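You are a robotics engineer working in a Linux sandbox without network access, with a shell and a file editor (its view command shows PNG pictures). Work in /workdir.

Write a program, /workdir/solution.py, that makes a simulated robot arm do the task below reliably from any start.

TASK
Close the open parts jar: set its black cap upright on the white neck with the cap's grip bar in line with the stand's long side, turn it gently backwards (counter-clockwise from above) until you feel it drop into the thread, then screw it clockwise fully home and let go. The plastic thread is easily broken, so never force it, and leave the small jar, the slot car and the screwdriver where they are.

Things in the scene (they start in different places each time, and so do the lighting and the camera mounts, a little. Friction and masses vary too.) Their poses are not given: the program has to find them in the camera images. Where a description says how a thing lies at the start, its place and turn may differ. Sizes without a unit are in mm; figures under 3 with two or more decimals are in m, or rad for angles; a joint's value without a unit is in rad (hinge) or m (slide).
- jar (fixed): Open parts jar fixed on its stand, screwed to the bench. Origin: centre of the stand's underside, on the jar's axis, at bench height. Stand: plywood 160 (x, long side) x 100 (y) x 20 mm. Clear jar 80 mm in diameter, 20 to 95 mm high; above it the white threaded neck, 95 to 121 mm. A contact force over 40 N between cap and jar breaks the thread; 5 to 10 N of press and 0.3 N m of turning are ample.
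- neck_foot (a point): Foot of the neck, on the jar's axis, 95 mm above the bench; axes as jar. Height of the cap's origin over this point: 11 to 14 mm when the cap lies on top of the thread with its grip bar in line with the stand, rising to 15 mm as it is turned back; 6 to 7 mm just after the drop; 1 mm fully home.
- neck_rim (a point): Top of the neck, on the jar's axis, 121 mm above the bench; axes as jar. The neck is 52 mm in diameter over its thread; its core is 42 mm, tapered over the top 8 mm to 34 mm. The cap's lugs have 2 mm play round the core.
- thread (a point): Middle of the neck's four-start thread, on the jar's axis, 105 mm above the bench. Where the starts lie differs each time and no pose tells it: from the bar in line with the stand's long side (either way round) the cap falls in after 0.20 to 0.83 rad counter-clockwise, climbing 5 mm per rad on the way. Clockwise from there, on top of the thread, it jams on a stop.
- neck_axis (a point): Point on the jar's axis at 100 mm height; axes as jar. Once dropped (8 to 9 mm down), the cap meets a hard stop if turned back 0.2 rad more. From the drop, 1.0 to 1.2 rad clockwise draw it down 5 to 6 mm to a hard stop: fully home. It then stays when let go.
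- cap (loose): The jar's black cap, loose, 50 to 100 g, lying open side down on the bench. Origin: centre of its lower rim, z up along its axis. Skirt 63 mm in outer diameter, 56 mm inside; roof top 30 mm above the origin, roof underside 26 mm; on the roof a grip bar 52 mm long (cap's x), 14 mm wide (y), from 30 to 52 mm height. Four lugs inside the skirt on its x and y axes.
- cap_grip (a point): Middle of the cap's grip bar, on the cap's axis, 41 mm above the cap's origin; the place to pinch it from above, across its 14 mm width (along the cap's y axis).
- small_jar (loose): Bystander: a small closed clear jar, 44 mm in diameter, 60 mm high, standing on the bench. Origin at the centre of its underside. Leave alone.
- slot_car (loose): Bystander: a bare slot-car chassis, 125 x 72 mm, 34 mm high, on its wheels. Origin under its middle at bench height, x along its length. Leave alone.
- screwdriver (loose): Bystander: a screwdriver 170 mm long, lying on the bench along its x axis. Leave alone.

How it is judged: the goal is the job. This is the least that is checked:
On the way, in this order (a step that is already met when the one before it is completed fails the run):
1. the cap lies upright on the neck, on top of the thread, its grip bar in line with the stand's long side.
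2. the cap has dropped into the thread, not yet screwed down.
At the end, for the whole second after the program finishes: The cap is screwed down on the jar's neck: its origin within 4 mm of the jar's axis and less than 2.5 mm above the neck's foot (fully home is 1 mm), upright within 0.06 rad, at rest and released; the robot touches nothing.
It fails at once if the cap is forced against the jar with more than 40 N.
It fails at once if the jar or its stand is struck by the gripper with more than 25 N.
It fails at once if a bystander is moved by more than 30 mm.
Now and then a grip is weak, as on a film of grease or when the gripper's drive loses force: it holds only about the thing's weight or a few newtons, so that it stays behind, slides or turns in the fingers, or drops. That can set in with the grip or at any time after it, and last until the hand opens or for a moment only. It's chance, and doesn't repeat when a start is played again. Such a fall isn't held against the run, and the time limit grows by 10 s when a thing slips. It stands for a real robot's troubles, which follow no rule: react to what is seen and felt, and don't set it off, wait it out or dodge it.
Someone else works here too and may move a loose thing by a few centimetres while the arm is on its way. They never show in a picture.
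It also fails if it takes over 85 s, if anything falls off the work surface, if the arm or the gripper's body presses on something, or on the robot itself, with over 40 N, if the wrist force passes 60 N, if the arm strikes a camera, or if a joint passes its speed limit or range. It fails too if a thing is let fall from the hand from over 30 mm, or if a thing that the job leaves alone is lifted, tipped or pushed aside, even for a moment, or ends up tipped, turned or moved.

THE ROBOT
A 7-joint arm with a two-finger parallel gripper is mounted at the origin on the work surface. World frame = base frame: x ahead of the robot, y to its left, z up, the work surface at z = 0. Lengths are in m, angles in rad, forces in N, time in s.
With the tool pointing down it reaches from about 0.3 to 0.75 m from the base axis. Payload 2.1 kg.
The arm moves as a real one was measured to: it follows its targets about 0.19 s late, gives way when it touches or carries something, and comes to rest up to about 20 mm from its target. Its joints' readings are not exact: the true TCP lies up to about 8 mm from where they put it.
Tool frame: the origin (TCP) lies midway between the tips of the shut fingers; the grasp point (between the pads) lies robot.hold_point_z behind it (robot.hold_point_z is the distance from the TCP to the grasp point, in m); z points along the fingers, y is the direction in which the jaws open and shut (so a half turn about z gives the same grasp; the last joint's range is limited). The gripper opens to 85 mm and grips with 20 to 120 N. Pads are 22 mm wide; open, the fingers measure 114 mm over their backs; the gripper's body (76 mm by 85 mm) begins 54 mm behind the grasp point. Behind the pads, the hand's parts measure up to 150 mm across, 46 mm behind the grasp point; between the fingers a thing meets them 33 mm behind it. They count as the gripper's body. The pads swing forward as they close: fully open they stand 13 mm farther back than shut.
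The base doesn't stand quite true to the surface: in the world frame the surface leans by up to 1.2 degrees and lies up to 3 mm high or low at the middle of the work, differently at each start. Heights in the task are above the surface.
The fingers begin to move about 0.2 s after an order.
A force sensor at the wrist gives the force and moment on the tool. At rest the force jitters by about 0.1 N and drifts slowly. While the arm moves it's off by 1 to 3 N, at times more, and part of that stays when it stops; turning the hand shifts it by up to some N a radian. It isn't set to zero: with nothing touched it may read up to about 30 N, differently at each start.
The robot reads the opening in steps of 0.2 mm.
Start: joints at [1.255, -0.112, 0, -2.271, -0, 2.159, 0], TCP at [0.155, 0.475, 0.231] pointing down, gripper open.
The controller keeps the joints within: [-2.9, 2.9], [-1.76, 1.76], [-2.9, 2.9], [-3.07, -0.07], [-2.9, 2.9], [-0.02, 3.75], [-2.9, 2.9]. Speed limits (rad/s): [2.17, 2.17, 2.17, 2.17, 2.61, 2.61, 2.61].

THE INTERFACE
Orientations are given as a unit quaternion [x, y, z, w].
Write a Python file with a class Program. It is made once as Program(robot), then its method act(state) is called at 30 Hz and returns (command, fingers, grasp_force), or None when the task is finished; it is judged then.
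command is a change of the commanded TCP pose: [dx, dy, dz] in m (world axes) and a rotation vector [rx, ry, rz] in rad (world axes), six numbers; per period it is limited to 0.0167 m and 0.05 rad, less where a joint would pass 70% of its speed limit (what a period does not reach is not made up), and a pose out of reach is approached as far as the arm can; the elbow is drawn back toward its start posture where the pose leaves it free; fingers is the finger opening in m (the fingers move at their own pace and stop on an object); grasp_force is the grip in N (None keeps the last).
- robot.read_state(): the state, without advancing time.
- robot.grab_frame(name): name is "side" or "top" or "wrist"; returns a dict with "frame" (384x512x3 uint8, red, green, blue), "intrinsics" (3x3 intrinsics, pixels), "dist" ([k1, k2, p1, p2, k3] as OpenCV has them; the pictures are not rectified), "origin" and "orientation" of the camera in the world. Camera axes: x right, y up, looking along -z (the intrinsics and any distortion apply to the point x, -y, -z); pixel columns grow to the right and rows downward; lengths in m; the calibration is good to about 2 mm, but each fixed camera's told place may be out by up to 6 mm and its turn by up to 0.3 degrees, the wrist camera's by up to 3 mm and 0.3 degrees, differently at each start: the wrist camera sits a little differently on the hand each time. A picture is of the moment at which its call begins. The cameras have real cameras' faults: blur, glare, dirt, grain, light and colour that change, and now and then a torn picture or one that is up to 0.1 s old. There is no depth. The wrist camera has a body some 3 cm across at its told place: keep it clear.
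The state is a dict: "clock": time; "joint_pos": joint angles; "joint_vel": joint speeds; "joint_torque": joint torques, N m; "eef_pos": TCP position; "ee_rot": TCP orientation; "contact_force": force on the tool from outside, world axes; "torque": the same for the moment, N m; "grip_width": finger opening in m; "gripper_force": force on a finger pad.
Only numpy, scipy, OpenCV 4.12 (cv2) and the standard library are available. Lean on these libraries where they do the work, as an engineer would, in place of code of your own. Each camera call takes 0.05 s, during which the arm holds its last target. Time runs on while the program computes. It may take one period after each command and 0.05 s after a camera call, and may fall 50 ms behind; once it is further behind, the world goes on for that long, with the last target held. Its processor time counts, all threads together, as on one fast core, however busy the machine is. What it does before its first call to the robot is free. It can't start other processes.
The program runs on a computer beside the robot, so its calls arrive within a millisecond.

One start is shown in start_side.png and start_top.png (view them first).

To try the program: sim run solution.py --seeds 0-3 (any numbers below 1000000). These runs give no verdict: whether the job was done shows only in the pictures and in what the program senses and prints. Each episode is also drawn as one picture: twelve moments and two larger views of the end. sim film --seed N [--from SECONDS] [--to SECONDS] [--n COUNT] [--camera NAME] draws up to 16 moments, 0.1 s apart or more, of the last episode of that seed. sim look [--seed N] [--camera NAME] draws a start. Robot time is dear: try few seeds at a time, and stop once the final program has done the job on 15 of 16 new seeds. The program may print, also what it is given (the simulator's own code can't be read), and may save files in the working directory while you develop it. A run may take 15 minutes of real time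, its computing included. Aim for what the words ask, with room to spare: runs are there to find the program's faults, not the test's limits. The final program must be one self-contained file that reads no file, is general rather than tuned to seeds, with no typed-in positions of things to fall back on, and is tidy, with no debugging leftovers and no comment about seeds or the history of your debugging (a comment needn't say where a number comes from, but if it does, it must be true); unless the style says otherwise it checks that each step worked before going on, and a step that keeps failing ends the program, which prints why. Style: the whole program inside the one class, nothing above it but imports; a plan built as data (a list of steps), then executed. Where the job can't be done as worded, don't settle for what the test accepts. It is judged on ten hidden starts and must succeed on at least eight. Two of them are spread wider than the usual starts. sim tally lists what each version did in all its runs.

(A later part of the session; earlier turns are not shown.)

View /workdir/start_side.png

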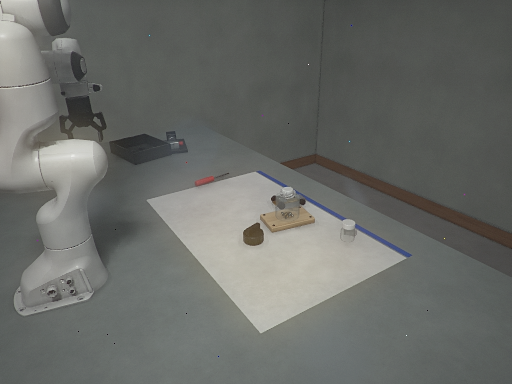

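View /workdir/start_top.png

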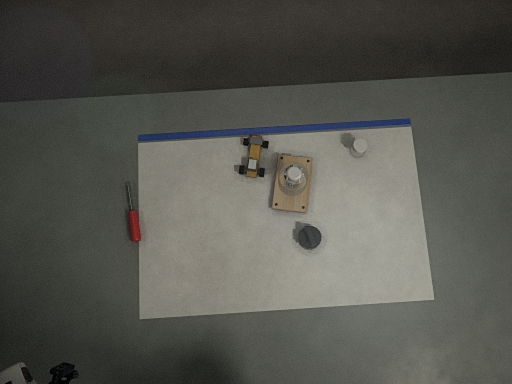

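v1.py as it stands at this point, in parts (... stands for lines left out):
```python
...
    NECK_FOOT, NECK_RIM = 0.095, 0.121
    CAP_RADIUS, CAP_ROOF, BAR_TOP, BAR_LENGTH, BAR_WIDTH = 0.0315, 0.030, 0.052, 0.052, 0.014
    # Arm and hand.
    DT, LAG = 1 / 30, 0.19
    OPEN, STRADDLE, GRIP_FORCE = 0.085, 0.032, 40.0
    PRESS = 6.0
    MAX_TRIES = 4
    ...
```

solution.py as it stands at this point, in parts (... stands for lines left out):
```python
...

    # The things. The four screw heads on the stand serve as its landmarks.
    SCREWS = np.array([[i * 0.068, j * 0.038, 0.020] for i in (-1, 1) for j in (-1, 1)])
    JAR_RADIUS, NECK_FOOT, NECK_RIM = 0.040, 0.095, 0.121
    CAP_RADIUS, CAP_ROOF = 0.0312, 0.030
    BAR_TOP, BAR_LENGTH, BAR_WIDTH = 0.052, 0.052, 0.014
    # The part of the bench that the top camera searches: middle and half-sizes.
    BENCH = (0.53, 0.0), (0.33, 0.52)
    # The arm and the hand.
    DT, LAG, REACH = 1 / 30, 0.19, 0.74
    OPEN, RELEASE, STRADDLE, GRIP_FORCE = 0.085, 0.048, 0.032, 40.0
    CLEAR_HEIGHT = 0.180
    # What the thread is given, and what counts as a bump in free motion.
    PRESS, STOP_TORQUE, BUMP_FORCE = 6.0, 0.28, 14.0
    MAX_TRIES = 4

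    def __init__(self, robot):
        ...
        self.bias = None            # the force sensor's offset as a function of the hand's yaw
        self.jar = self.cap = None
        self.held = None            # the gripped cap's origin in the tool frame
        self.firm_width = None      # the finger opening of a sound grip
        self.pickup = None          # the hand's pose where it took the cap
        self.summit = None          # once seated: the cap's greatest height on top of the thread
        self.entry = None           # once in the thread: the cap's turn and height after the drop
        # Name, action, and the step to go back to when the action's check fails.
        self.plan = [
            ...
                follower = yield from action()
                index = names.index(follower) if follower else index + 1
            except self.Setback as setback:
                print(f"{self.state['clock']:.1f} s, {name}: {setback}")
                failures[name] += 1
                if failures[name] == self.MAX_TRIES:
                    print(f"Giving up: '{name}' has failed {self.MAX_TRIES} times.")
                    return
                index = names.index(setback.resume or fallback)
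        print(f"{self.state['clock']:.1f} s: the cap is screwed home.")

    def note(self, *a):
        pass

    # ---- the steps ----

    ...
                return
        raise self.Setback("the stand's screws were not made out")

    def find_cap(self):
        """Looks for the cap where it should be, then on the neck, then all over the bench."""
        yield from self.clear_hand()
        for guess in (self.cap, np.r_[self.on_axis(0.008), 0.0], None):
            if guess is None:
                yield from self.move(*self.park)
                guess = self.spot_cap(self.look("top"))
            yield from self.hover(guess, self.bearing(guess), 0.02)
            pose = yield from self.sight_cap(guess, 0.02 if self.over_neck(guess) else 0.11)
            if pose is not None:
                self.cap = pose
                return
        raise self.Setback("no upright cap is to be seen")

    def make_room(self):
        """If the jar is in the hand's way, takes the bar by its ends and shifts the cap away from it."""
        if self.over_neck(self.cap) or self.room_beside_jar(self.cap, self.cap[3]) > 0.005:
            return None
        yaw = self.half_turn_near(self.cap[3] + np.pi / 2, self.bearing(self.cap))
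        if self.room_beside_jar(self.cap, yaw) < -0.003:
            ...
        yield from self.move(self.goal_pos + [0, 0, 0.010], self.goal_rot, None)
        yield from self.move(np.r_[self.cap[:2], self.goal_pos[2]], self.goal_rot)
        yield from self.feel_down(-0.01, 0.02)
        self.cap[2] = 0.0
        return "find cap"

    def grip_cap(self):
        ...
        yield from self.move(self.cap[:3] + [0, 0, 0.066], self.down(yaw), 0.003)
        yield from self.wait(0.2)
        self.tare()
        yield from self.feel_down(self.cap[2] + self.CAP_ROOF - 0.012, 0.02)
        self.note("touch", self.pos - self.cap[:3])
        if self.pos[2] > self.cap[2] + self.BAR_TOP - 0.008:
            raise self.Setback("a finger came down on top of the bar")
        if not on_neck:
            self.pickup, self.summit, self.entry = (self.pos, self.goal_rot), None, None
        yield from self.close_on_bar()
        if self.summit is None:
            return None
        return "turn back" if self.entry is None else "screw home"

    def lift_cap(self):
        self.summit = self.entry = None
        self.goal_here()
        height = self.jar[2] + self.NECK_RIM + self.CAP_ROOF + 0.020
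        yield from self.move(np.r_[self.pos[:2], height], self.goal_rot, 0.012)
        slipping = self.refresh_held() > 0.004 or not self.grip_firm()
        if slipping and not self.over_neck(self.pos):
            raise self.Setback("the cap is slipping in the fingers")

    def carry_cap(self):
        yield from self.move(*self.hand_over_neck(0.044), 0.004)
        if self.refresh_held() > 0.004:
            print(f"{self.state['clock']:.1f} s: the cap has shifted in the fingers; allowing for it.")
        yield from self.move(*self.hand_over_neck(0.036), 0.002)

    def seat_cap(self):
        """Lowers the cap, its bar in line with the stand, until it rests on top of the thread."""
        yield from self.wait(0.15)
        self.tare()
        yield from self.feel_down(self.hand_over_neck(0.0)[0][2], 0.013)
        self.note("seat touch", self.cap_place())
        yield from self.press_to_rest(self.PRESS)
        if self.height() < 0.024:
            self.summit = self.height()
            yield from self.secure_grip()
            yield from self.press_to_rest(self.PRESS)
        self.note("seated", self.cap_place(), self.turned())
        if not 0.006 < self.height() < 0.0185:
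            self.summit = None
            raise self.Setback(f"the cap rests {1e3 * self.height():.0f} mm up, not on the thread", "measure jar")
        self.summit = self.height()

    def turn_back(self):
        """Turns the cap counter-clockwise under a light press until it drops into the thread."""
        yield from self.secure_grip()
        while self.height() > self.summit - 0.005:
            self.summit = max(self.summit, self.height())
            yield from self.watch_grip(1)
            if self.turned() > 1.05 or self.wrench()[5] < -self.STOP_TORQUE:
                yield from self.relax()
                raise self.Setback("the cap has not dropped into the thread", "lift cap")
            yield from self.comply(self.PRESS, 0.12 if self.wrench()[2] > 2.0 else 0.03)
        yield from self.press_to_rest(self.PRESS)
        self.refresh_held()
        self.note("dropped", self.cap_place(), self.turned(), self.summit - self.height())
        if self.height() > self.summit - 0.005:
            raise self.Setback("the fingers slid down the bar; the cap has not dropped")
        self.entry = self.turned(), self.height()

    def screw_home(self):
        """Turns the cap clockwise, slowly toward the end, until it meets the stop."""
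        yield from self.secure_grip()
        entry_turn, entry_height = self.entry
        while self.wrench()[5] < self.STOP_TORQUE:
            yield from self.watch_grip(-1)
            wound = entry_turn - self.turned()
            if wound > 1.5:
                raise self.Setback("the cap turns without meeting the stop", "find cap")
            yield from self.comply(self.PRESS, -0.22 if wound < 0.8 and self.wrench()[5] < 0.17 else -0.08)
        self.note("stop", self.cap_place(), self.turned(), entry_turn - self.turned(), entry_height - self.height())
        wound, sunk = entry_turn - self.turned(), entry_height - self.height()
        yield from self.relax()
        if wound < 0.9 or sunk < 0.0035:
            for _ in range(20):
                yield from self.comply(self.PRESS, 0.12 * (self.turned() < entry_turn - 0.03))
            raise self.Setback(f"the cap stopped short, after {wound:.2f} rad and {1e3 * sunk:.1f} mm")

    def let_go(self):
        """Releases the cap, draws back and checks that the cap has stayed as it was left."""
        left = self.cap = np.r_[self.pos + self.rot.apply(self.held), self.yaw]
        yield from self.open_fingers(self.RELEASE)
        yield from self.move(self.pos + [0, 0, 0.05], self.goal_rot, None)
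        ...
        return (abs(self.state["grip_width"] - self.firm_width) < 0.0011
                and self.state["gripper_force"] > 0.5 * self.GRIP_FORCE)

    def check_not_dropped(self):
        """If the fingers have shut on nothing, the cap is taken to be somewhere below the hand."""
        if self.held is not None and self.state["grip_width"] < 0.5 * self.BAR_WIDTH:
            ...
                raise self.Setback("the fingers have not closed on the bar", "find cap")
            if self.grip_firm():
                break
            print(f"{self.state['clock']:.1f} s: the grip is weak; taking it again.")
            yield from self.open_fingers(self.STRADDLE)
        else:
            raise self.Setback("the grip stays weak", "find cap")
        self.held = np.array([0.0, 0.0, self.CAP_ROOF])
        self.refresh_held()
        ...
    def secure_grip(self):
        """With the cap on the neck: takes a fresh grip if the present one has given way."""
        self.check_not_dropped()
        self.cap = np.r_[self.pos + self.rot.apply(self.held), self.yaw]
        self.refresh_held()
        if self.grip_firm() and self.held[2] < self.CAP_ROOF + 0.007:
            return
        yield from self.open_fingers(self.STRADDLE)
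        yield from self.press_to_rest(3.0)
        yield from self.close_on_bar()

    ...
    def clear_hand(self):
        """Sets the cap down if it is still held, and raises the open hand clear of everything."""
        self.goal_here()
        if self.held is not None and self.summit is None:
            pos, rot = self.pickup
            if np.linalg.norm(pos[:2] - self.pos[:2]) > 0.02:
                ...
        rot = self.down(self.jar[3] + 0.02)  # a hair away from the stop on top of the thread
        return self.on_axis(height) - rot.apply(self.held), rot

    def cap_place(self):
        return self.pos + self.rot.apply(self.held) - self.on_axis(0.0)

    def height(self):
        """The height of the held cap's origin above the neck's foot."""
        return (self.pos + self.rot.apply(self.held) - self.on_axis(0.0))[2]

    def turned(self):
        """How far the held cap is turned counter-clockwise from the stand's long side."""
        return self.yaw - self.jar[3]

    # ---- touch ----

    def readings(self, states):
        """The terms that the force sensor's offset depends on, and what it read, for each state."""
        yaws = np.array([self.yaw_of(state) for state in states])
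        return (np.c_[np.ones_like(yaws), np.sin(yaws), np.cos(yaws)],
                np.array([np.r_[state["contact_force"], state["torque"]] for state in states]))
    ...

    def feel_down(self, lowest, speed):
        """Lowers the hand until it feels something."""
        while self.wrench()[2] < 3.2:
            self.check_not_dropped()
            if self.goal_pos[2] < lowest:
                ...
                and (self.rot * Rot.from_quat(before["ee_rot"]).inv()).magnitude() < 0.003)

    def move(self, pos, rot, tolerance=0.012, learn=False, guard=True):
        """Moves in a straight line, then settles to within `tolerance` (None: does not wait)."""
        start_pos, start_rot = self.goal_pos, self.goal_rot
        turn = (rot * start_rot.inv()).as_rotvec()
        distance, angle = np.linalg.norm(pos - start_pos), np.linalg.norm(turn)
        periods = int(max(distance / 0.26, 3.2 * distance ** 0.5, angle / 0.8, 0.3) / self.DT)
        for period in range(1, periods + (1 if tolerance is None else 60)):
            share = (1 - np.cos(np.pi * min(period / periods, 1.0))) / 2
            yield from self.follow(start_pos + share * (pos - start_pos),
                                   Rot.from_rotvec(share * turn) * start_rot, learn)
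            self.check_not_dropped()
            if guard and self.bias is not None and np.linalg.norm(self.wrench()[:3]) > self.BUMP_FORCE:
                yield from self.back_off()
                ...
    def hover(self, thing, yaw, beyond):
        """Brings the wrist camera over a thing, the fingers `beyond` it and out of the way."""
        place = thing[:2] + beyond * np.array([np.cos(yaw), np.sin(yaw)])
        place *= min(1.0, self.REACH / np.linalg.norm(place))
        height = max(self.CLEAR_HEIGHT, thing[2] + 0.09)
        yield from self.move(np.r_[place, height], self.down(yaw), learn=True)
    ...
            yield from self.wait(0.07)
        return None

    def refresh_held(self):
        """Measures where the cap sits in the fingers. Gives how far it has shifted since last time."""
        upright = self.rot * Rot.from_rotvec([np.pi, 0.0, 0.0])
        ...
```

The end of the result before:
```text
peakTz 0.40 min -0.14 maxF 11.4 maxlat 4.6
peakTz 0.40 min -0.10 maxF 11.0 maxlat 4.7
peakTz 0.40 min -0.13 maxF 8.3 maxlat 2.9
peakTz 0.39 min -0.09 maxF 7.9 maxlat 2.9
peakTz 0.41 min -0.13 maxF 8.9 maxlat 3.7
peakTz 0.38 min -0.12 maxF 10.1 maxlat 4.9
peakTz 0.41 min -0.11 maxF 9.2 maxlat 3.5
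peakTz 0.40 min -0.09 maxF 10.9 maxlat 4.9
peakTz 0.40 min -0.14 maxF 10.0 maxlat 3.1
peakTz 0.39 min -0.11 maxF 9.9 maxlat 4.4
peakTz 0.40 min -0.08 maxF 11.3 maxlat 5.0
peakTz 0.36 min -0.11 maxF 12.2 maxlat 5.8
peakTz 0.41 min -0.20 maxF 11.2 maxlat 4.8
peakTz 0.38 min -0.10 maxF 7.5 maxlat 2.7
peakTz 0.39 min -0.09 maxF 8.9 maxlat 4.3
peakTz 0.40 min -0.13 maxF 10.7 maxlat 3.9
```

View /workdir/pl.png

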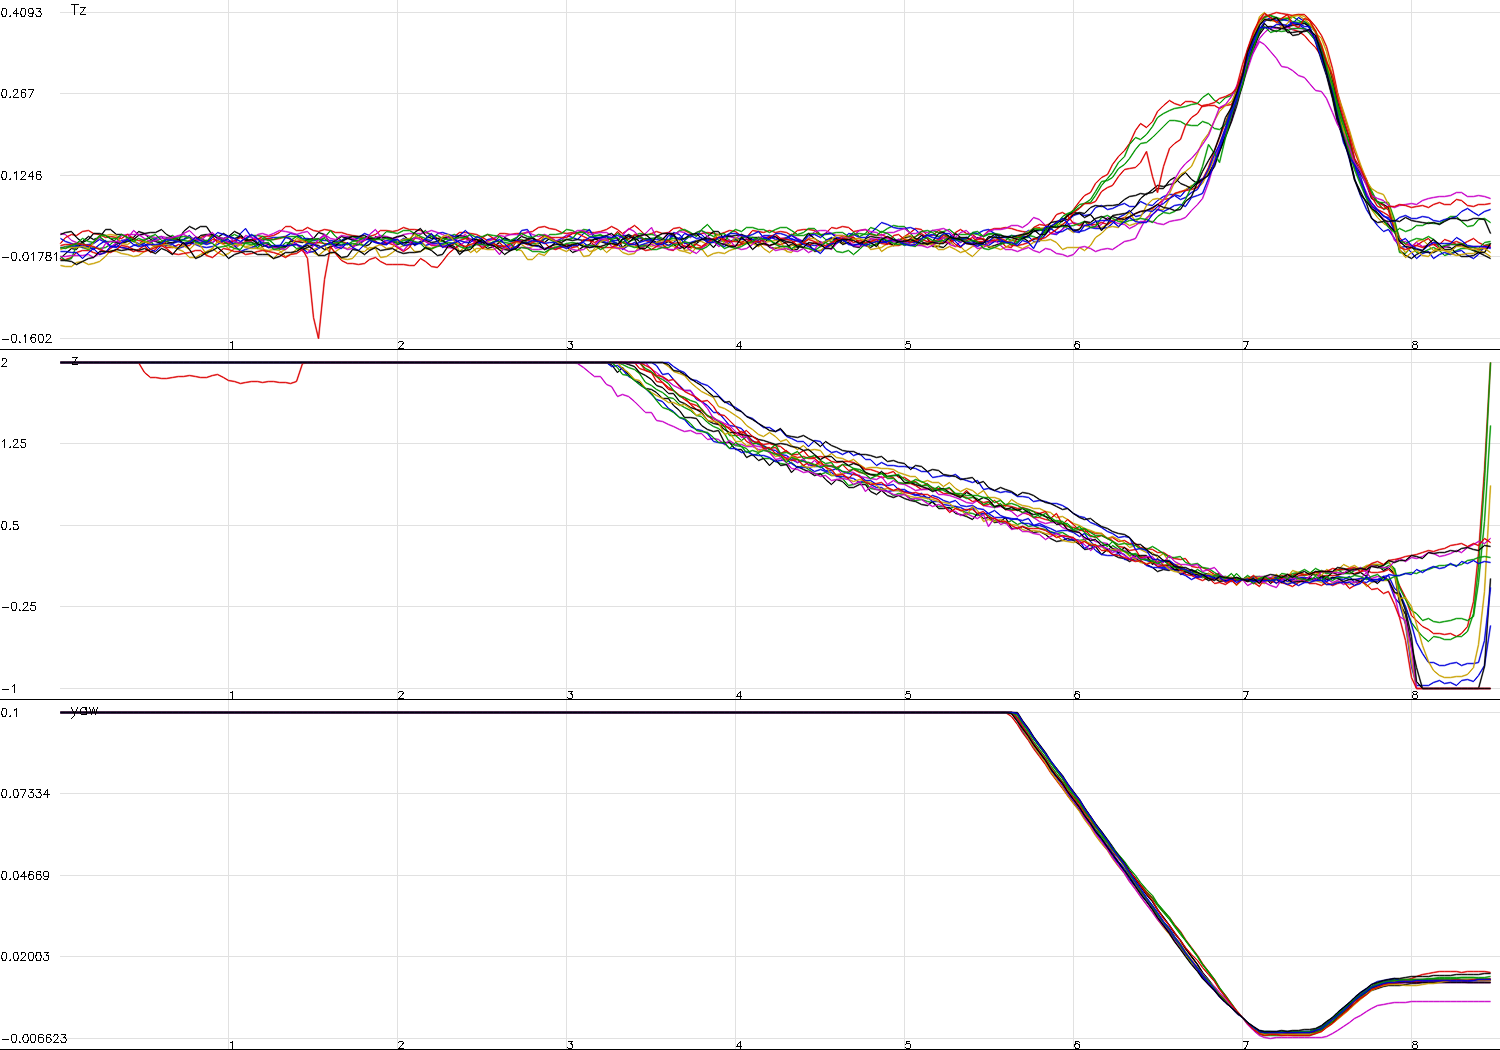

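```bash
cd /workdir; cp solution.py v2.py; python3 - <<'E'
import re
s=open('solution.py').read()
def rep(a,b):
    global s
    assert s.count(a)==1,a
    s=s.replace(a,b)
def between(a,b,new):
    global s
    i=s.index(a); j=s.index(b,i); s=s[:i]+new+s[j:]
s=re.sub(r'^ *self\.note\(.*\n','',s,flags=re.M)
rep('''    def note(self, *a):
        pass
''','''    def say(self, text):
        print(f"{self.state['clock']:.1f} s: {text}")
''')
rep('''                print(f"{self.state['clock']:.1f} s, {name}: {setback}")''','''                self.say(f"setback in '{name}': {setback}")''')
rep('''                    print(f"Giving up: '{name}' has failed {self.MAX_TRIES} times.")''','''                    self.say(f"giving up, since '{name}' has failed {self.MAX_TRIES} times")''')
rep('''        print(f"{self.state['clock']:.1f} s: the cap is screwed home.")''','''        self.say("done: the cap is screwed home and released")''')
rep('''            print(f"{self.state['clock']:.1f} s: the grip is weak; taking it again.")''','''            self.say("the grip is weak; taking it again")''')
rep('''    JAR_RADIUS, NECK_FOOT, NECK_RIM = 0.040, 0.095, 0.121
    CAP_RADIUS, CAP_ROOF = 0.0312, 0.030
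''','''    JAR_RADIUS, NECK_FOOT, NECK_RIM = 0.040, 0.095, 0.121
    THREAD_SLOPE = 0.005
    CAP_RADIUS, CAP_ROOF = 0.0312, 0.030  # the radius as it shows in pictures
''')
rep("DT, LAG, REACH = 1 / 30, 0.19, 0.74","DT, LAG = 1 / 30, 0.19\n    NEAREST, FARTHEST = 0.36, 0.74")
rep("self.REACH","self.FARTHEST")
rep('''    # What the thread is given, and what counts as a bump in free motion.
    PRESS, STOP_TORQUE, BUMP_FORCE = 6.0, 0.28, 14.0
''','''    # What the thread is given: the press, and the torques that end a turn each way.
    PRESS, HOME_TORQUE, BACK_TORQUE = 6.0, 0.24, 0.26
    # What counts as a touch, as a bump in free motion, and as a drop into the thread.
    TOUCH_FORCE, BUMP_FORCE, DROP_DEPTH = 4.5, 14.0, 0.005
''')
rep('''        self.firm_width = None      # the finger opening of a sound grip
''','''        self.held_at_grip = None    # the same, when the fingers had just closed
        self.firm_width = None      # the finger opening of a sound grip
''')
rep('''        self.pickup = None          # the hand's pose where it took the cap
        self.summit = None          # once seated: the cap's greatest height on top of the thread
''','''        self.pickup = None          # the hand's pose where it took the cap from the bench
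        self.seat = None            # once on the thread: the cap's turn and height as it was set down
''')
between("    def find_cap","    def make_room",'''    def find_cap(self):
        """Looks for the cap where it should be, from two sides, then on the neck, then all over the bench."""
        yield from self.clear_hand()
        on_neck = np.r_[self.on_axis(0.008), 0.0]
        for guess, turn in ((self.cap, 0.0), (self.cap, 0.7), (on_neck, 0.0), (None, 0.0)):
            if guess is None:
                yield from self.move(*self.park)
                guess = self.spot_cap(self.look("top"))
            yield from self.hover(guess, self.bearing(guess) + turn, 0.02)
            pose = yield from self.sight_cap(guess, 0.02 if guess[2] > self.JAR_RADIUS else 0.11)
            if pose is not None:
                self.cap = pose
                return
        raise self.Setback("no upright cap is to be seen")

''')
rep("0.02 if guess[2] > self.JAR_RADIUS else 0.11","0.02 if self.over_neck(guess) else 0.11")
rep('''self.cap[3]) > 0.005:
            return None''','''self.cap[3]) > 0.005:
            return''')
rep('''        self.cap[2] = 0.0
        return "find cap"''','''        self.cap[2] = 0.0
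        raise self.Setback("the cap lay too close to the jar and had to be shifted")''')
rep('''        yield from self.feel_down(self.cap[2] + self.CAP_ROOF - 0.012, 0.02)
''','''        yield from self.feel_down(self.cap[2] + self.CAP_ROOF - 0.015, 0.02)
        yield from self.press_to_rest(self.TOUCH_FORCE)
''')
between("    def lift_cap","    def let_go",'''    def lift_cap(self):
        """Lifts the cap straight up, above the neck's rim, and checks that it has come along."""
        self.seat = self.entry = None
        self.goal_here()
        height = self.jar[2] + self.NECK_RIM + self.CAP_ROOF + 0.020
        yield from self.move(np.r_[self.pos[:2], height], self.goal_rot)
        self.measure_held()
        if not self.grip_sound() and not self.over_neck(self.pos):
            raise self.Setback("the cap is slipping in the fingers")

    def carry_cap(self):
        """Brings the cap over the neck and aims it by where it now sits in the fingers."""
        yield from self.move(*self.hand_over_neck(0.044), 0.004)
        self.measure_held()
        yield from self.move(*self.hand_over_neck(0.036), 0.002)

    def seat_cap(self):
        """Lowers the cap, its bar in line with the stand, until it rests on top of the thread."""
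        yield from self.wait(0.15)
        self.tare()
        yield from self.feel_down(self.hand_over_neck(0.0)[0][2], 0.013)
        yield from self.press_to_rest(self.PRESS)
        if self.height() < 0.024:  # the lugs are below the rim: the neck would hold the cap
            self.seat = self.turned(), self.height()
            yield from self.secure_grip()
            yield from self.press_to_rest(self.PRESS)
        if not 0.0065 < self.height() < 0.018:
            self.seat = None
            raise self.Setback(f"the cap rests {1e3 * self.height():.0f} mm up, not on the thread", "measure jar")
        self.seat = self.turned(), self.height()
        self.say(f"seated {1e3 * self.height():.1f} mm above the neck's foot, {self.turned():.2f} rad from in line")

    def turn_back(self):
        """Turns the cap counter-clockwise under a light press until it drops into the thread."""
        yield from self.secure_grip()
        deadline = self.state["clock"] + 20.0
        while self.depth() < self.DROP_DEPTH:
            yield from self.watch_grip(1)
            support, resistance = self.wrench()[2], -self.wrench()[5]
            if self.turned() > 1.05 or resistance > self.BACK_TORQUE or self.state["clock"] > deadline:
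                yield from self.relax()
                raise self.Setback("the cap has not dropped into the thread", "lift cap")
            yield from self.comply(self.PRESS, 0.12 if support > 2.0 and resistance < 0.17 else 0.03)
        yield from self.press_to_rest(self.PRESS)
        self.measure_held()
        if self.depth() < self.DROP_DEPTH:
            raise self.Setback("the fingers slid down the bar; the cap has not dropped")
        self.entry = self.turned(), self.height()
        self.say(f"dropped {1e3 * self.depth():.1f} mm into the thread, {self.turned():.2f} rad back")

    def screw_home(self):
        """Turns the cap clockwise, slower near the end and as it tightens, until it meets the stop."""
        yield from self.secure_grip()
        entry_turn, entry_height = self.entry
        while (resistance := self.wrench()[5]) < self.HOME_TORQUE:
            yield from self.watch_grip(-1)
            wound = entry_turn - self.turned()
            if wound > 1.5:
                raise self.Setback("the cap turns without meeting the stop", "find cap")
            speed = np.interp(resistance, [0.06, 0.14], [0.22 if wound < 0.8 else 0.08, 0.03])
            yield from self.comply(self.PRESS, -speed)
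        wound, sunk = entry_turn - self.turned(), entry_height - self.height()
        yield from self.relax()
        if wound < 0.92 or sunk < 0.0035:
            for _ in range(20):
                yield from self.comply(self.PRESS, 0.12 * (self.turned() < entry_turn - 0.03))
            raise self.Setback(f"the cap stopped short, after {wound:.2f} rad and {1e3 * sunk:.1f} mm")
        self.say(f"met the stop after {wound:.2f} rad clockwise and {1e3 * sunk:.1f} mm down")

''')
rep('''self.pickup, self.summit, self.entry''','''self.pickup, self.seat, self.entry''')
rep('''        if self.summit is None:
            return None''','''        if self.seat is None:
            return None''')
rep("self.held is not None and self.summit is None","self.held is not None and self.seat is None")
rep('''    def check_not_dropped''','''    def grip_sound(self):
        """The grip is firm, the fingertips are at the roof and the cap has not shifted since."""
        return (self.grip_firm() and self.held[2] < self.CAP_ROOF + 0.007
                and np.linalg.norm(self.held - self.held_at_grip) < 0.0032)

    def check_not_dropped''')
rep('''        self.refresh_held()
        if np.linalg.norm(self.held[:2])''','''        self.measure_held()
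        self.held_at_grip = self.held
        if np.linalg.norm(self.held[:2])''')
rep('''        self.refresh_held()
        if self.grip_firm() and self.held[2] < self.CAP_ROOF + 0.007:
            return
        yield from self.open_fingers(self.STRADDLE)
        yield from self.press_to_rest(3.0)''','''        self.measure_held()
        if self.grip_sound():
            return
        self.say("taking a fresh grip of the cap on the neck")
        yield from self.open_fingers(self.STRADDLE)
        yield from self.press_to_rest(self.TOUCH_FORCE)''')
rep('''            yield from self.open_fingers(self.STRADDLE)
        else:''','''            yield from self.open_fingers(self.STRADDLE)
            yield from self.press_to_rest(self.TOUCH_FORCE)
        else:''')
rep('''    def cap_place(self):
        return self.pos + self.rot.apply(self.held) - self.on_axis(0.0)

''','''    def held_origin(self):
        return self.pos + self.rot.apply(self.held)

''')
rep("(self.pos + self.rot.apply(self.held) - self.on_axis(0.0))[2]","(self.held_origin() - self.on_axis(0.0))[2]")
s=s.replace("np.r_[self.pos + self.rot.apply(self.held), self.yaw]","np.r_[self.held_origin(), self.yaw]")
rep('''        return self.yaw - self.jar[3]
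''','''        return self.yaw - self.jar[3]

    def depth(self):
        """How far the held cap is below where it would ride on top of the thread at its present turn."""
        seat_turn, seat_height = self.seat
        return seat_height + self.THREAD_SLOPE * (self.turned() - seat_turn) - self.height()
''')
rep("while self.wrench()[2] < 3.2:","while self.wrench()[2] < 0.7 * self.TOUCH_FORCE:")
rep('''        """Moves in a straight line, then settles to within `tolerance` (None: does not wait)."""
''','''        """Moves straight, but not close by the base; then settles within `tolerance` (None: does not wait)."""
''')
rep('''            yield from self.follow(start_pos + share * (pos - start_pos),
                                   Rot.from_rotvec(share * turn) * start_rot, learn)
''','''            point = start_pos + share * (pos - start_pos)
            point[:2] *= max(1.0, nearest / np.hypot(*point[:2]))
            yield from self.follow(point, Rot.from_rotvec(share * turn) * start_rot, learn)
''')
rep('''        for period in range(1, periods + (1''','''        nearest = min(self.NEAREST, np.hypot(*start_pos[:2]), np.hypot(*pos[:2]))
        for period in range(1, periods + (1''')
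s=s[:s.index("    def refresh_held")]+'''    def measure_held(self):
        """Measures where the cap sits in the fingers, from its near half. A change takes three pictures."""
        upright = self.rot * Rot.from_rotvec([np.pi, 0.0, 0.0])
        found = []
        for _ in range(3):
            origin, fitting = self.fit_outline(self.look("wrist"), self.held_origin(), upright,
                                               np.pi + np.linspace(-1.6, 1.6, 60))
            if fitting > 0.5:
                found.append(self.rot.inv().apply(origin - self.pos))
                if np.linalg.norm(found[-1] - self.held) < 0.0015:
                    self.held = found[-1]
                    return
        if not found:
            raise self.Setback("the cap is not seen to sit upright in the fingers", "find cap")
        self.held = np.median(found, axis=0)
'''
open('solution.py','w').write(s)
E
grep -n 'summit\|refresh_held\|STOP_TORQUE\|note(' solution.py; awk 'length>120' solution.py; cat solution.py
```

```text
from collections import deque

import cv2
import numpy as np
from scipy.optimize import least_squares
from scipy.spatial.transform import Rotation as Rot


class Program:
    """Picks up the cap, sets it on the jar's neck, backs it into the thread and screws it home.

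    Steps are generators that yield one command per period. Units are m, rad, N and s.
    The jar's pose is (x, y, z, yaw, tilt about x, tilt about y); the loose cap's is (x, y, z, yaw).
    """

    class Setback(Exception):
        """A step's check failed. `resume` names the step to go on from, if not the plan's."""

        def __init__(self, why, resume=None):
            super().__init__(why)
            self.resume = resume

    # The things. The four screw heads on the stand serve as its landmarks.
    SCREWS = np.array([[i * 0.068, j * 0.038, 0.020] for i in (-1, 1) for j in (-1, 1)])
    JAR_RADIUS, NECK_FOOT, NECK_RIM = 0.040, 0.095, 0.121
    THREAD_SLOPE = 0.005
    CAP_RADIUS, CAP_ROOF = 0.0312, 0.030  # the radius as it shows in pictures
    BAR_TOP, BAR_LENGTH, BAR_WIDTH = 0.052, 0.052, 0.014
    # The part of the bench that the top camera searches: middle and half-sizes.
    BENCH = (0.53, 0.0), (0.33, 0.52)
    # The arm and the hand.
    DT, LAG = 1 / 30, 0.19
    NEAREST, FARTHEST = 0.36, 0.74
    OPEN, RELEASE, STRADDLE, GRIP_FORCE = 0.085, 0.048, 0.032, 40.0
    CLEAR_HEIGHT = 0.180
    # What the thread is given: the press, and the torques that end a turn each way.
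    PRESS, HOME_TORQUE, BACK_TORQUE = 6.0, 0.24, 0.26
    # What counts as a touch, as a bump in free motion, and as a drop into the thread.
    TOUCH_FORCE, BUMP_FORCE, DROP_DEPTH = 4.5, 14.0, 0.005
    MAX_TRIES = 4

    def __init__(self, robot):
        self.robot = robot
        self.state = self.park = None
        self.fingers = self.OPEN
        self.goal_pos = self.goal_rot = None
        self.recent_goals = deque(maxlen=round(self.LAG / self.DT))
        self.recent_states = deque(maxlen=8)
        self.free_states = []       # readings taken with nothing touched
        self.bias = None            # the force sensor's offset as a function of the hand's yaw
        self.jar = self.cap = None
        self.held = None            # the gripped cap's origin in the tool frame
        self.held_at_grip = None    # the same, when the fingers had just closed
        self.firm_width = None      # the finger opening of a sound grip
        self.pickup = None          # the hand's pose where it took the cap from the bench
        self.seat = None            # once on the thread: the cap's turn and height as it was set down
        self.entry = None           # once in the thread: the cap's turn and height after the drop
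        # Name, action, and the step to go back to when the action's check fails.
        self.plan = [
            ("survey", self.survey, "survey"),
            ("measure jar", self.measure_jar, "measure jar"),
            ("find cap", self.find_cap, "find cap"),
            ("make room", self.make_room, "find cap"),
            ("grip cap", self.grip_cap, "find cap"),
            ("lift cap", self.lift_cap, "find cap"),
            ("carry cap", self.carry_cap, "find cap"),
            ("seat cap", self.seat_cap, "find cap"),
            ("turn back", self.turn_back, "turn back"),
            ("screw home", self.screw_home, "screw home"),
            ("let go", self.let_go, "find cap"),
        ]
        self.commands = self.execute()

    def act(self, state):
        self.state = state
        self.recent_states.append(state)
        command = next(self.commands, None)
        return None if command is None else (command, self.fingers, self.GRIP_FORCE)

    def execute(self):
        """Works through the plan. A step may return the name of the step to go on from."""
        self.park = self.goal_pos, self.goal_rot = self.pos, self.rot
        names = [name for name, _, _ in self.plan]
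        failures = dict.fromkeys(names, 0)
        index = 0
        while index < len(self.plan):
            name, action, fallback = self.plan[index]
            try:
                follower = yield from action()
                index = names.index(follower) if follower else index + 1
            except self.Setback as setback:
                self.say(f"setback in '{name}': {setback}")
                failures[name] += 1
                if failures[name] == self.MAX_TRIES:
                    self.say(f"giving up, since '{name}' has failed {self.MAX_TRIES} times")
                    return
                index = names.index(setback.resume or fallback)
        self.say("done: the cap is screwed home and released")

    def say(self, text):
        print(f"{self.state['clock']:.1f} s: {text}")

    # ---- the steps ----

    def survey(self):
        """Finds the stand and the cap roughly, with the top camera."""
        yield from self.wait(0.1, learn=True)
        view = self.look("top")
        stand, likeness = self.search_stand(view, *self.BENCH, 0.0025, np.arange(-np.pi / 2, np.pi / 2, 0.07))
        if likeness < 0.35:
            raise self.Setback("the top camera does not show the stand")
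        self.jar = np.r_[stand[:2], 0.0, self.half_turn_near(stand[2], self.bearing(stand)), 0.0, 0.0]
        self.cap = self.spot_cap(view)

    def measure_jar(self):
        """Measures the stand's pose with the wrist camera, from two sides or more."""
        yield from self.clear_hand()
        poses = []
        for turn, beyond in ((0.4, 0.035), (-0.4, 0.035), (0.0, 0.045), (0.0, 0.02)):
            yield from self.hover(self.jar, self.jar[3] + turn, beyond)
            for _ in range(2):
                yield from self.wait(0.12, learn=True)
                pose = self.locate_stand(self.look("wrist"))
                if pose is not None:
                    poses.append(pose)
            agreed = [p for p in poses if np.abs(p - np.median(poses, axis=0))[:3].max() < 0.004]
            if len(agreed) >= 3:
                self.jar = np.mean(agreed, axis=0)
                self.tare()
                return
        raise self.Setback("the stand's screws were not made out")

    def find_cap(self):
        """Looks for the cap where it should be, from two sides, then on the neck, then all over the bench."""
        yield from self.clear_hand()
        on_neck = np.r_[self.on_axis(0.008), 0.0]
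        for guess, turn in ((self.cap, 0.0), (self.cap, 0.7), (on_neck, 0.0), (None, 0.0)):
            if guess is None:
                yield from self.move(*self.park)
                guess = self.spot_cap(self.look("top"))
            yield from self.hover(guess, self.bearing(guess) + turn, 0.02)
            pose = yield from self.sight_cap(guess, 0.02 if self.over_neck(guess) else 0.11)
            if pose is not None:
                self.cap = pose
                return
        raise self.Setback("no upright cap is to be seen")

    def make_room(self):
        """If the jar is in the hand's way, takes the bar by its ends and shifts the cap away from it."""
        if self.over_neck(self.cap) or self.room_beside_jar(self.cap, self.cap[3]) > 0.005:
            return
        yaw = self.half_turn_near(self.cap[3] + np.pi / 2, self.bearing(self.cap))
        if self.room_beside_jar(self.cap, yaw) < -0.003:
            raise self.Setback("the cap lies too close to the jar for the hand")
        self.fingers = self.BAR_LENGTH + 0.018
        yield from self.move(self.cap[:3] + [0, 0, 0.13], self.down(yaw), 0.004)
        yield from self.move(self.cap[:3] + [0, 0, 0.07], self.down(yaw), 0.003)
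        yield from self.move(self.cap[:3] + [0, 0, self.CAP_ROOF + 0.005], self.down(yaw), 0.003)
        self.fingers = self.BAR_LENGTH - 0.012
        yield from self.wait(0.6)
        if abs(self.state["grip_width"] - self.BAR_LENGTH) > 0.005:
            raise self.Setback("the fingers missed the ends of the bar")
        away = self.cap[:2] - self.jar[:2]
        self.cap[:2] = self.jar[:2] + 0.13 * away / np.linalg.norm(away)
        yield from self.move(self.goal_pos + [0, 0, 0.010], self.goal_rot, None)
        yield from self.move(np.r_[self.cap[:2], self.goal_pos[2]], self.goal_rot)
        yield from self.feel_down(-0.01, 0.02)
        self.cap[2] = 0.0
        raise self.Setback("the cap lay too close to the jar and had to be shifted")

    def grip_cap(self):
        """Straddles the bar, feels for the roof with the fingertips and closes on the bar."""
        on_neck = self.over_neck(self.cap)
        yaw = self.jar[3] + 0.1 if on_neck else self.bearing(self.cap)
        for _ in range(4):
            yaw = self.half_turn_near(self.cap[3], yaw)
            if not on_neck and self.room_beside_jar(self.cap, yaw) < 0.0:
                raise self.Setback("the jar is in the hand's way")
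            if abs(yaw - self.yaw) > 0.3:
                yield from self.move(self.cap[:3] + [0, 0, 0.125], self.down(yaw), None, learn=True)
            yield from self.move(self.cap[:3] + [0, 0, 0.075], self.down(yaw), 0.005, learn=True)
            aim, seen = self.cap, (yield from self.sight_cap(self.cap, 0.06))
            if seen is None:
                raise self.Setback("the cap has gone from under the hand")
            self.cap = seen
            if np.linalg.norm(seen[:2] - aim[:2]) < 0.007 and abs(self.half_turn_near(seen[3], yaw) - yaw) < 0.15:
                break
        else:
            raise self.Setback("the cap does not stay in one place")
        self.fingers = self.STRADDLE
        yaw = self.half_turn_near(self.cap[3], yaw)
        yield from self.move(self.cap[:3] + [0, 0, 0.066], self.down(yaw), 0.003)
        yield from self.wait(0.2)
        self.tare()
        yield from self.feel_down(self.cap[2] + self.CAP_ROOF - 0.015, 0.02)
        yield from self.press_to_rest(self.TOUCH_FORCE)
        if self.pos[2] > self.cap[2] + self.BAR_TOP - 0.008:
            raise self.Setback("a finger came down on top of the bar")
        if not on_neck:
            self.pickup, self.seat, self.entry = (self.pos, self.goal_rot), None, None
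        yield from self.close_on_bar()
        if self.seat is None:
            return None
        return "turn back" if self.entry is None else "screw home"

    def lift_cap(self):
        """Lifts the cap straight up, above the neck's rim, and checks that it has come along."""
        self.seat = self.entry = None
        self.goal_here()
        height = self.jar[2] + self.NECK_RIM + self.CAP_ROOF + 0.020
        yield from self.move(np.r_[self.pos[:2], height], self.goal_rot)
        self.measure_held()
        if not self.grip_sound() and not self.over_neck(self.pos):
            raise self.Setback("the cap is slipping in the fingers")

    def carry_cap(self):
        """Brings the cap over the neck and aims it by where it now sits in the fingers."""
        yield from self.move(*self.hand_over_neck(0.044), 0.004)
        self.measure_held()
        yield from self.move(*self.hand_over_neck(0.036), 0.002)

    def seat_cap(self):
        """Lowers the cap, its bar in line with the stand, until it rests on top of the thread."""
        yield from self.wait(0.15)
        self.tare()
        yield from self.feel_down(self.hand_over_neck(0.0)[0][2], 0.013)
        yield from self.press_to_rest(self.PRESS)
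        if self.height() < 0.024:  # the lugs are below the rim: the neck would hold the cap
            self.seat = self.turned(), self.height()
            yield from self.secure_grip()
            yield from self.press_to_rest(self.PRESS)
        if not 0.0065 < self.height() < 0.018:
            self.seat = None
            raise self.Setback(f"the cap rests {1e3 * self.height():.0f} mm up, not on the thread", "measure jar")
        self.seat = self.turned(), self.height()
        self.say(f"seated {1e3 * self.height():.1f} mm above the neck's foot, {self.turned():.2f} rad from in line")

    def turn_back(self):
        """Turns the cap counter-clockwise under a light press until it drops into the thread."""
        yield from self.secure_grip()
        deadline = self.state["clock"] + 20.0
        while self.depth() < self.DROP_DEPTH:
            yield from self.watch_grip(1)
            support, resistance = self.wrench()[2], -self.wrench()[5]
            if self.turned() > 1.05 or resistance > self.BACK_TORQUE or self.state["clock"] > deadline:
                yield from self.relax()
                raise self.Setback("the cap has not dropped into the thread", "lift cap")
            yield from self.comply(self.PRESS, 0.12 if support > 2.0 and resistance < 0.17 else 0.03)
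        yield from self.press_to_rest(self.PRESS)
        self.measure_held()
        if self.depth() < self.DROP_DEPTH:
            raise self.Setback("the fingers slid down the bar; the cap has not dropped")
        self.entry = self.turned(), self.height()
        self.say(f"dropped {1e3 * self.depth():.1f} mm into the thread, {self.turned():.2f} rad back")

    def screw_home(self):
        """Turns the cap clockwise, slower near the end and as it tightens, until it meets the stop."""
        yield from self.secure_grip()
        entry_turn, entry_height = self.entry
        while (resistance := self.wrench()[5]) < self.HOME_TORQUE:
            yield from self.watch_grip(-1)
            wound = entry_turn - self.turned()
            if wound > 1.5:
                raise self.Setback("the cap turns without meeting the stop", "find cap")
            speed = np.interp(resistance, [0.06, 0.14], [0.22 if wound < 0.8 else 0.08, 0.03])
            yield from self.comply(self.PRESS, -speed)
        wound, sunk = entry_turn - self.turned(), entry_height - self.height()
        yield from self.relax()
        if wound < 0.92 or sunk < 0.0035:
            for _ in range(20):
                yield from self.comply(self.PRESS, 0.12 * (self.turned() < entry_turn - 0.03))
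            raise self.Setback(f"the cap stopped short, after {wound:.2f} rad and {1e3 * sunk:.1f} mm")
        self.say(f"met the stop after {wound:.2f} rad clockwise and {1e3 * sunk:.1f} mm down")

    def let_go(self):
        """Releases the cap, draws back and checks that the cap has stayed as it was left."""
        left = self.cap = np.r_[self.held_origin(), self.yaw]
        yield from self.open_fingers(self.RELEASE)
        yield from self.move(self.pos + [0, 0, 0.05], self.goal_rot, None)
        self.fingers = self.OPEN
        yield from self.wait(0.7)
        seen = yield from self.sight_cap(left, 0.02)
        if seen is None:
            raise self.Setback("the cap is not to be seen on the neck")
        if np.linalg.norm(seen[:2] - left[:2]) > 0.006 or abs(self.half_turn_near(seen[3], left[3]) - left[3]) > 0.2:
            raise self.Setback("the cap has not stayed as it was left")

    # ---- the grip ----

    def grip_firm(self):
        return (abs(self.state["grip_width"] - self.firm_width) < 0.0011
                and self.state["gripper_force"] > 0.5 * self.GRIP_FORCE)

    def grip_sound(self):
< truncated lines 295-516 >
            command += 2.5 * self.DT * np.r_[due_pos - self.pos, (due_rot * self.rot.inv()).as_rotvec()]
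        if learn:
            self.free_states.append(self.state)
        yield command

    def wait(self, seconds, learn=False):
        for _ in range(round(seconds / self.DT)):
            yield from self.follow(self.goal_pos, self.goal_rot, learn)

    def still(self):
        before = self.recent_states[-4]
        return (np.linalg.norm(self.pos - before["eef_pos"]) < 0.0008
                and (self.rot * Rot.from_quat(before["ee_rot"]).inv()).magnitude() < 0.003)

    def move(self, pos, rot, tolerance=0.012, learn=False, guard=True):
        """Moves straight, but not close by the base; then settles within `tolerance` (None: does not wait)."""
        start_pos, start_rot = self.goal_pos, self.goal_rot
        turn = (rot * start_rot.inv()).as_rotvec()
        distance, angle = np.linalg.norm(pos - start_pos), np.linalg.norm(turn)
        periods = int(max(distance / 0.26, 3.2 * distance ** 0.5, angle / 0.8, 0.3) / self.DT)
        nearest = min(self.NEAREST, np.hypot(*start_pos[:2]), np.hypot(*pos[:2]))
        for period in range(1, periods + (1 if tolerance is None else 60)):
            share = (1 - np.cos(np.pi * min(period / periods, 1.0))) / 2
            point = start_pos + share * (pos - start_pos)
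            point[:2] *= max(1.0, nearest / np.hypot(*point[:2]))
            yield from self.follow(point, Rot.from_rotvec(share * turn) * start_rot, learn)
            self.check_not_dropped()
            if guard and self.bias is not None and np.linalg.norm(self.wrench()[:3]) > self.BUMP_FORCE:
                yield from self.back_off()
                raise self.Setback("the hand has bumped into something")
            if (period > periods + 3 and self.still() and np.linalg.norm(pos - self.pos) < tolerance
                    and (rot * self.rot.inv()).magnitude() < 5 * tolerance):
                return

    def back_off(self):
        """Gives way to whatever the hand has run into."""
        yield np.r_[np.clip(self.pos - self.goal_pos, -0.009, 0.009), np.zeros(3)]
        for _ in range(20):
            yield np.r_[np.clip(0.004 * self.wrench()[:3], -0.08, 0.08) * self.DT, np.zeros(3)]
        self.goal_here()

    def hover(self, thing, yaw, beyond):
        """Brings the wrist camera over a thing, the fingers `beyond` it and out of the way."""
        place = thing[:2] + beyond * np.array([np.cos(yaw), np.sin(yaw)])
        place *= min(1.0, self.FARTHEST / np.linalg.norm(place))
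        height = max(self.CLEAR_HEIGHT, thing[2] + 0.09)
        yield from self.move(np.r_[place, height], self.down(yaw), learn=True)

    # ---- sight ----

    def look(self, camera):
        view = dict(self.robot.grab_frame(camera))
        view["axes"] = Rot.from_quat(view["orientation"]).as_matrix() * [1, -1, -1]
        levels = np.log(view["frame"].astype(np.float32) + 8)
        view["grey"] = levels.mean(axis=2)
        view["warmth"] = levels[..., 0] - levels[..., 2]
        view["wood"] = levels @ np.float32([1.1, 0.7, -0.8])  # screw heads stay dark in this, even in glare
        return view

    @staticmethod
    def project(view, points):
        local = (points - view["origin"]) @ view["axes"]
        x, y = np.moveaxis(local[..., :2] / np.maximum(local[..., 2:], 1e-3), -1, 0)
        k1, k2, p1, p2, k3 = view["dist"]
        r2 = x * x + y * y
        radial = 1 + r2 * (k1 + r2 * (k2 + r2 * k3))
        bent = np.stack([x * radial + 2 * p1 * x * y + p2 * (r2 + 2 * x * x),
                         y * radial + p1 * (r2 + 2 * y * y) + 2 * p2 * x * y], axis=-1)
        intrinsics = np.asarray(view["intrinsics"])
        return bent * np.diag(intrinsics)[:2] + intrinsics[:2, 2]

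    @staticmethod
    def sample(image, pixels):
        return cv2.remap(image, pixels.astype(np.float32), None, cv2.INTER_LINEAR, borderMode=cv2.BORDER_REPLICATE)

    def plan_view(self, view, image, centre, reach, height, cell):
        """The picture redrawn on a level plane, and each cell's place in the world."""
        xs, ys = (c + np.arange(-r, r, cell) for c, r in zip(centre, reach))
        grid = np.stack(np.meshgrid(xs, ys, [height]), axis=-1)[:, :, 0]
        return self.sample(image, self.project(view, grid)), grid

    @staticmethod
    def shifted(image, offset):
        matrix = np.float32([[1, 0, -offset[0]], [0, 1, -offset[1]]])
        return cv2.warpAffine(image, matrix, image.shape[::-1], borderMode=cv2.BORDER_REPLICATE)

    @staticmethod
    def dark_spots(image, size):
        return cv2.morphologyEx(image, cv2.MORPH_BLACKHAT, cv2.getStructuringElement(cv2.MORPH_ELLIPSE, (size, size)))

    def search_stand(self, view, centre, reach, cell, yaws):
        """Best (x, y, yaw) for four dark screw heads on a rectangle warmer in colour than its surround."""
        plan, grid = self.plan_view(view, np.dstack([view["wood"], view["warmth"]]), centre, reach, 0.020, cell)
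        spots = self.dark_spots(cv2.GaussianBlur(plan[..., 0], (0, 0), 0.002 / cell), int(0.009 / cell) * 2 + 1)
        spots = cv2.GaussianBlur(cv2.dilate(np.minimum(spots, 0.4), np.ones((3, 3))), (0, 0), 0.002 / cell)
        warmth = cv2.GaussianBlur(plan[..., 1], (0, 0), 0.004 / cell)
        sides = [((i * 0.070, j * 0.018, 0), (i * 0.092, j * 0.018, 0)) for i in (-1, 1) for j in (-1, 1)]
        sides += [((i * 0.045, j * 0.040, 0), (i * 0.045, j * 0.062, 0)) for i in (-1, 1) for j in (-1, 1)]
        best, best_score = None, -np.inf
        for yaw in yaws:
            to_cells = self.frame(yaw).as_matrix() / cell
            score = np.min([self.shifted(spots, to_cells @ screw) for screw in self.SCREWS], axis=0)
            for inside, outside in sides:
                step = self.shifted(warmth, to_cells @ inside) - self.shifted(warmth, to_cells @ outside)
                score += np.clip(step, -0.1, 0.15) / 4
            _, peak, _, (column, row) = cv2.minMaxLoc(score)
            if peak > best_score:
                best, best_score = np.r_[grid[row, column, :2], yaw], peak
        return best, best_score

    def locate_stand(self, view):
        """The jar's pose from the stand's four screw heads in a wrist picture, or None."""
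        (x, y, yaw), likeness = self.search_stand(view, self.jar[:2], (0.125, 0.125), 0.0015,
                                                  self.jar[3] + np.arange(-0.15, 0.16, 0.03))
        spots = self.dark_spots(view["wood"], 17)
        offsets = np.stack(np.meshgrid(np.arange(-7, 8), np.arange(-7, 8)), axis=-1)
        radius = np.linalg.norm(offsets, axis=-1)
        pixels = self.project(view, self.frame(yaw).apply(self.SCREWS) + [x, y, 0])
        for pixel in pixels:
            for _ in range(5):
                patch = self.sample(spots, pixel + offsets)
                weight = np.maximum(patch - 0.5 * patch[radius < 4].max(), 0) * (radius < 7) + 1e-9
                pixel += np.tensordot(weight, offsets) / weight.sum()

        def misfit(pose):
            screws = self.frame(pose[3], pose[4:]).apply(self.SCREWS) + pose[:3]
            return np.r_[(self.project(view, screws) - pixels).ravel(), 8 * pose[4:]]  # the tilt is slight

        fit = least_squares(misfit, [x, y, 0, yaw, 0, 0], x_scale=0.01)
        return fit.x if likeness > 0.25 and np.abs(fit.fun).max() < 0.7 and abs(fit.x[2]) < 0.025 else None

    def search_disc(self, view, centre, reach, height):
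        """Best (x, y) for a dark disc of the cap's size standing at `height`."""
        cell = 0.0025
        plan, grid = self.plan_view(view, view["grey"], centre, reach, height + 0.024, cell)
        plan = cv2.GaussianBlur(plan, (0, 0), 1.0)
        contrasts = []
        for angle in np.arange(16) * np.pi / 8:
            ray = np.array([np.cos(angle), np.sin(angle)]) / cell
            inside = np.maximum(self.shifted(plan, 0.025 * ray), self.shifted(plan, 0.012 * ray))
            contrasts.append(self.shifted(plan, 0.041 * ray) - inside)
        _, peak, _, (column, row) = cv2.minMaxLoc(np.sort(contrasts, axis=0)[1:8].mean(axis=0))
        return grid[row, column, :2], peak

    def cap_edges(self, view, origin, rot, angles, margin):
        """Points on the cap's round edges, from its origin, with their normals and their angles' indices.

        They are its outline, and the roof's near edge where that shows `margin` pixels or more inside it.
        """
        normals = rot.apply(np.c_[np.cos(angles), np.sin(angles), np.zeros_like(angles)])
        rim = self.CAP_RADIUS * normals
        roof = rim + rot.apply([0, 0, self.CAP_ROOF])
        facing = normals @ (view["origin"] - origin) > self.CAP_RADIUS
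        roof_pixels, across = self.edge_directions(view, origin + roof, rot, normals)
        inner = np.sum((self.project(view, origin + rim) - roof_pixels) * across, axis=1) > margin
        which = np.r_[np.arange(len(angles)), np.flatnonzero(inner)]
        return np.vstack([np.where(facing[:, None], rim, roof), roof[inner]]), normals[which], which

    def edge_directions(self, view, points, rot, normals):
        """The pixels of points on a round edge, and the outward direction across the edge at each."""
        pixels = self.project(view, points)
        along = self.project(view, points + 1e-4 * np.cross(rot.apply([0, 0, 1]), normals)) - pixels
        return pixels, along[:, ::-1] * [-1, 1] / np.linalg.norm(along, axis=1, keepdims=True)

    def match_outline(self, view, image, origin, rot, angles):
        """The place near `origin` where the cap's round edges best cover dark-to-light steps."""
        gradient = np.dstack([cv2.Sobel(image, cv2.CV_32F, dx, 1 - dx, scale=1 / 8) for dx in (1, 0)])
        gradient /= np.linalg.norm(gradient, axis=2, keepdims=True) + 0.015 * image[..., None]
        points, normals, _ = self.cap_edges(view, origin, rot, angles, 1.0)
        _, across = self.edge_directions(view, origin + points, rot, normals)
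        ray, axis = origin - view["origin"], rot.apply([0, 0, 1])
        sideways = np.arange(-0.009, 0.0091, 0.00075)
        shifts = rot.apply(np.stack(np.meshgrid(sideways, sideways, [0.0]), axis=-1).reshape(-1, 3))
        places = np.vstack([origin + rise * ray / (ray @ axis) + shifts for rise in np.arange(-0.012, 0.0121, 0.004)])
        steps = np.sum(self.sample(gradient, self.project(view, places[:, None] + points)) * across, axis=2)
        return places[np.sum(np.maximum(steps, 0) ** 2, axis=1).argmax()]

    def fit_outline(self, view, origin, rot, angles):
        """Fits the cap's round edges to the picture. Gives its origin and the share of them that fits."""
        image = cv2.GaussianBlur(np.exp(0.7 * view["grey"]), (0, 0), 0.8)
        axis, expected = rot.apply([0, 0, 1]), origin
        origin = self.match_outline(view, image, origin, rot, angles)
        steps = np.arange(-4, 4.1, 0.25)
        for _ in range(2):
            points, normals, which = self.cap_edges(view, origin, rot, angles, 2.5)
            pixels, across = self.edge_directions(view, origin + points, rot, normals)
            profile = self.sample(image, pixels[:, None] + steps[:, None] * across[:, None])
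            rise = profile[:, 8:] - profile[:, :-8]
            edges = pixels + steps[4:-4][rise.argmax(axis=1), None] * across
            clear = rise.max(axis=1) > 0.04 * profile.min(axis=1)

            def misfit(place):
                gaps = np.sum((self.project(view, place + points) - edges) * across, axis=1)
                return np.r_[np.arctan(gaps) * clear, (place - expected) @ axis / 0.004]

            fit = least_squares(misfit, origin, x_scale=0.001, max_nfev=15)
            origin = fit.x
        return origin, len(set(which[clear & (np.abs(fit.fun[:-1]) < 0.9)])) / len(angles)

    def find_bar(self, view, origin):
        """The bar's yaw, from the straight edges on top of the cap, and how clearly it stands out."""
        image = cv2.GaussianBlur(view["grey"], (0, 0), 0.7) - cv2.GaussianBlur(view["grey"], (0, 0), 2.0)
        patch = np.stack(np.meshgrid(np.linspace(-0.018, 0.018, 37), np.linspace(-0.013, 0.013, 53),
                                     [(self.CAP_ROOF + self.BAR_TOP) / 2]), axis=-1)[:, :, 0]
        yaws = np.arange(0, np.pi, 0.015)
        profiles = [self.sample(image, self.project(view, origin + patch @ self.frame(yaw).as_matrix().T)).mean(axis=1)
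                    for yaw in yaws]
        sharpness = np.mean(np.diff(profiles, axis=1) ** 2, axis=1)
        best = yaws[sharpness.argmax()]
        apart = np.abs(self.half_turn_near(yaws, best) - best)
        return best, np.sqrt(sharpness.max() / sharpness[apart > 0.35].max())

    def spot_cap(self, view):
        """The cap's rough place in a picture from the top camera."""
        place, contrast = self.search_disc(view, *self.BENCH, 0.0)
        if contrast < 0.15:
            raise self.Setback("the top camera does not show the cap")
        return np.r_[place, 0.0, 0.0]

    def locate_cap(self, view, guess, reach):
        """The pose of the upright cap within `reach` of `guess` in a wrist picture, or None."""
        place, contrast = self.search_disc(view, guess[:2], (reach + 0.045,) * 2, guess[2])
        origin, fitting = self.fit_outline(view, np.r_[place, guess[2]], self.frame(0.0, self.jar[4:]),
                                           np.arange(72) * np.pi / 36)
        yaw, clarity = self.find_bar(view, origin)
        upright = contrast > 0.12 and fitting > 0.5 and clarity > 1.5 and abs(origin[2] - guess[2]) < 0.025
        return np.r_[origin, yaw] if upright else None

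    def sight_cap(self, guess, reach):
        """The cap's pose once two wrist pictures agree on it, or None."""
        earlier = []
        for _ in range(4):
            pose = self.locate_cap(self.look("wrist"), guess, reach)
            if pose is not None:
                if any(np.linalg.norm(pose[:2] - other[:2]) < 0.003
                       and abs(self.half_turn_near(other[3], pose[3]) - pose[3]) < 0.12 for other in earlier):
                    return pose
                earlier.append(pose)
            yield from self.wait(0.07)
        return None

    def measure_held(self):
        """Measures where the cap sits in the fingers, from its near half. A change takes three pictures."""
        upright = self.rot * Rot.from_rotvec([np.pi, 0.0, 0.0])
        found = []
        for _ in range(3):
            origin, fitting = self.fit_outline(self.look("wrist"), self.held_origin(), upright,
                                               np.pi + np.linspace(-1.6, 1.6, 60))
            if fitting > 0.5:
                found.append(self.rot.inv().apply(origin - self.pos))
                if np.linalg.norm(found[-1] - self.held) < 0.0015:
                    self.held = found[-1]
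                    return
        if not found:
            raise self.Setback("the cap is not seen to sit upright in the fingers", "find cap")
        self.held = np.median(found, axis=0)
```

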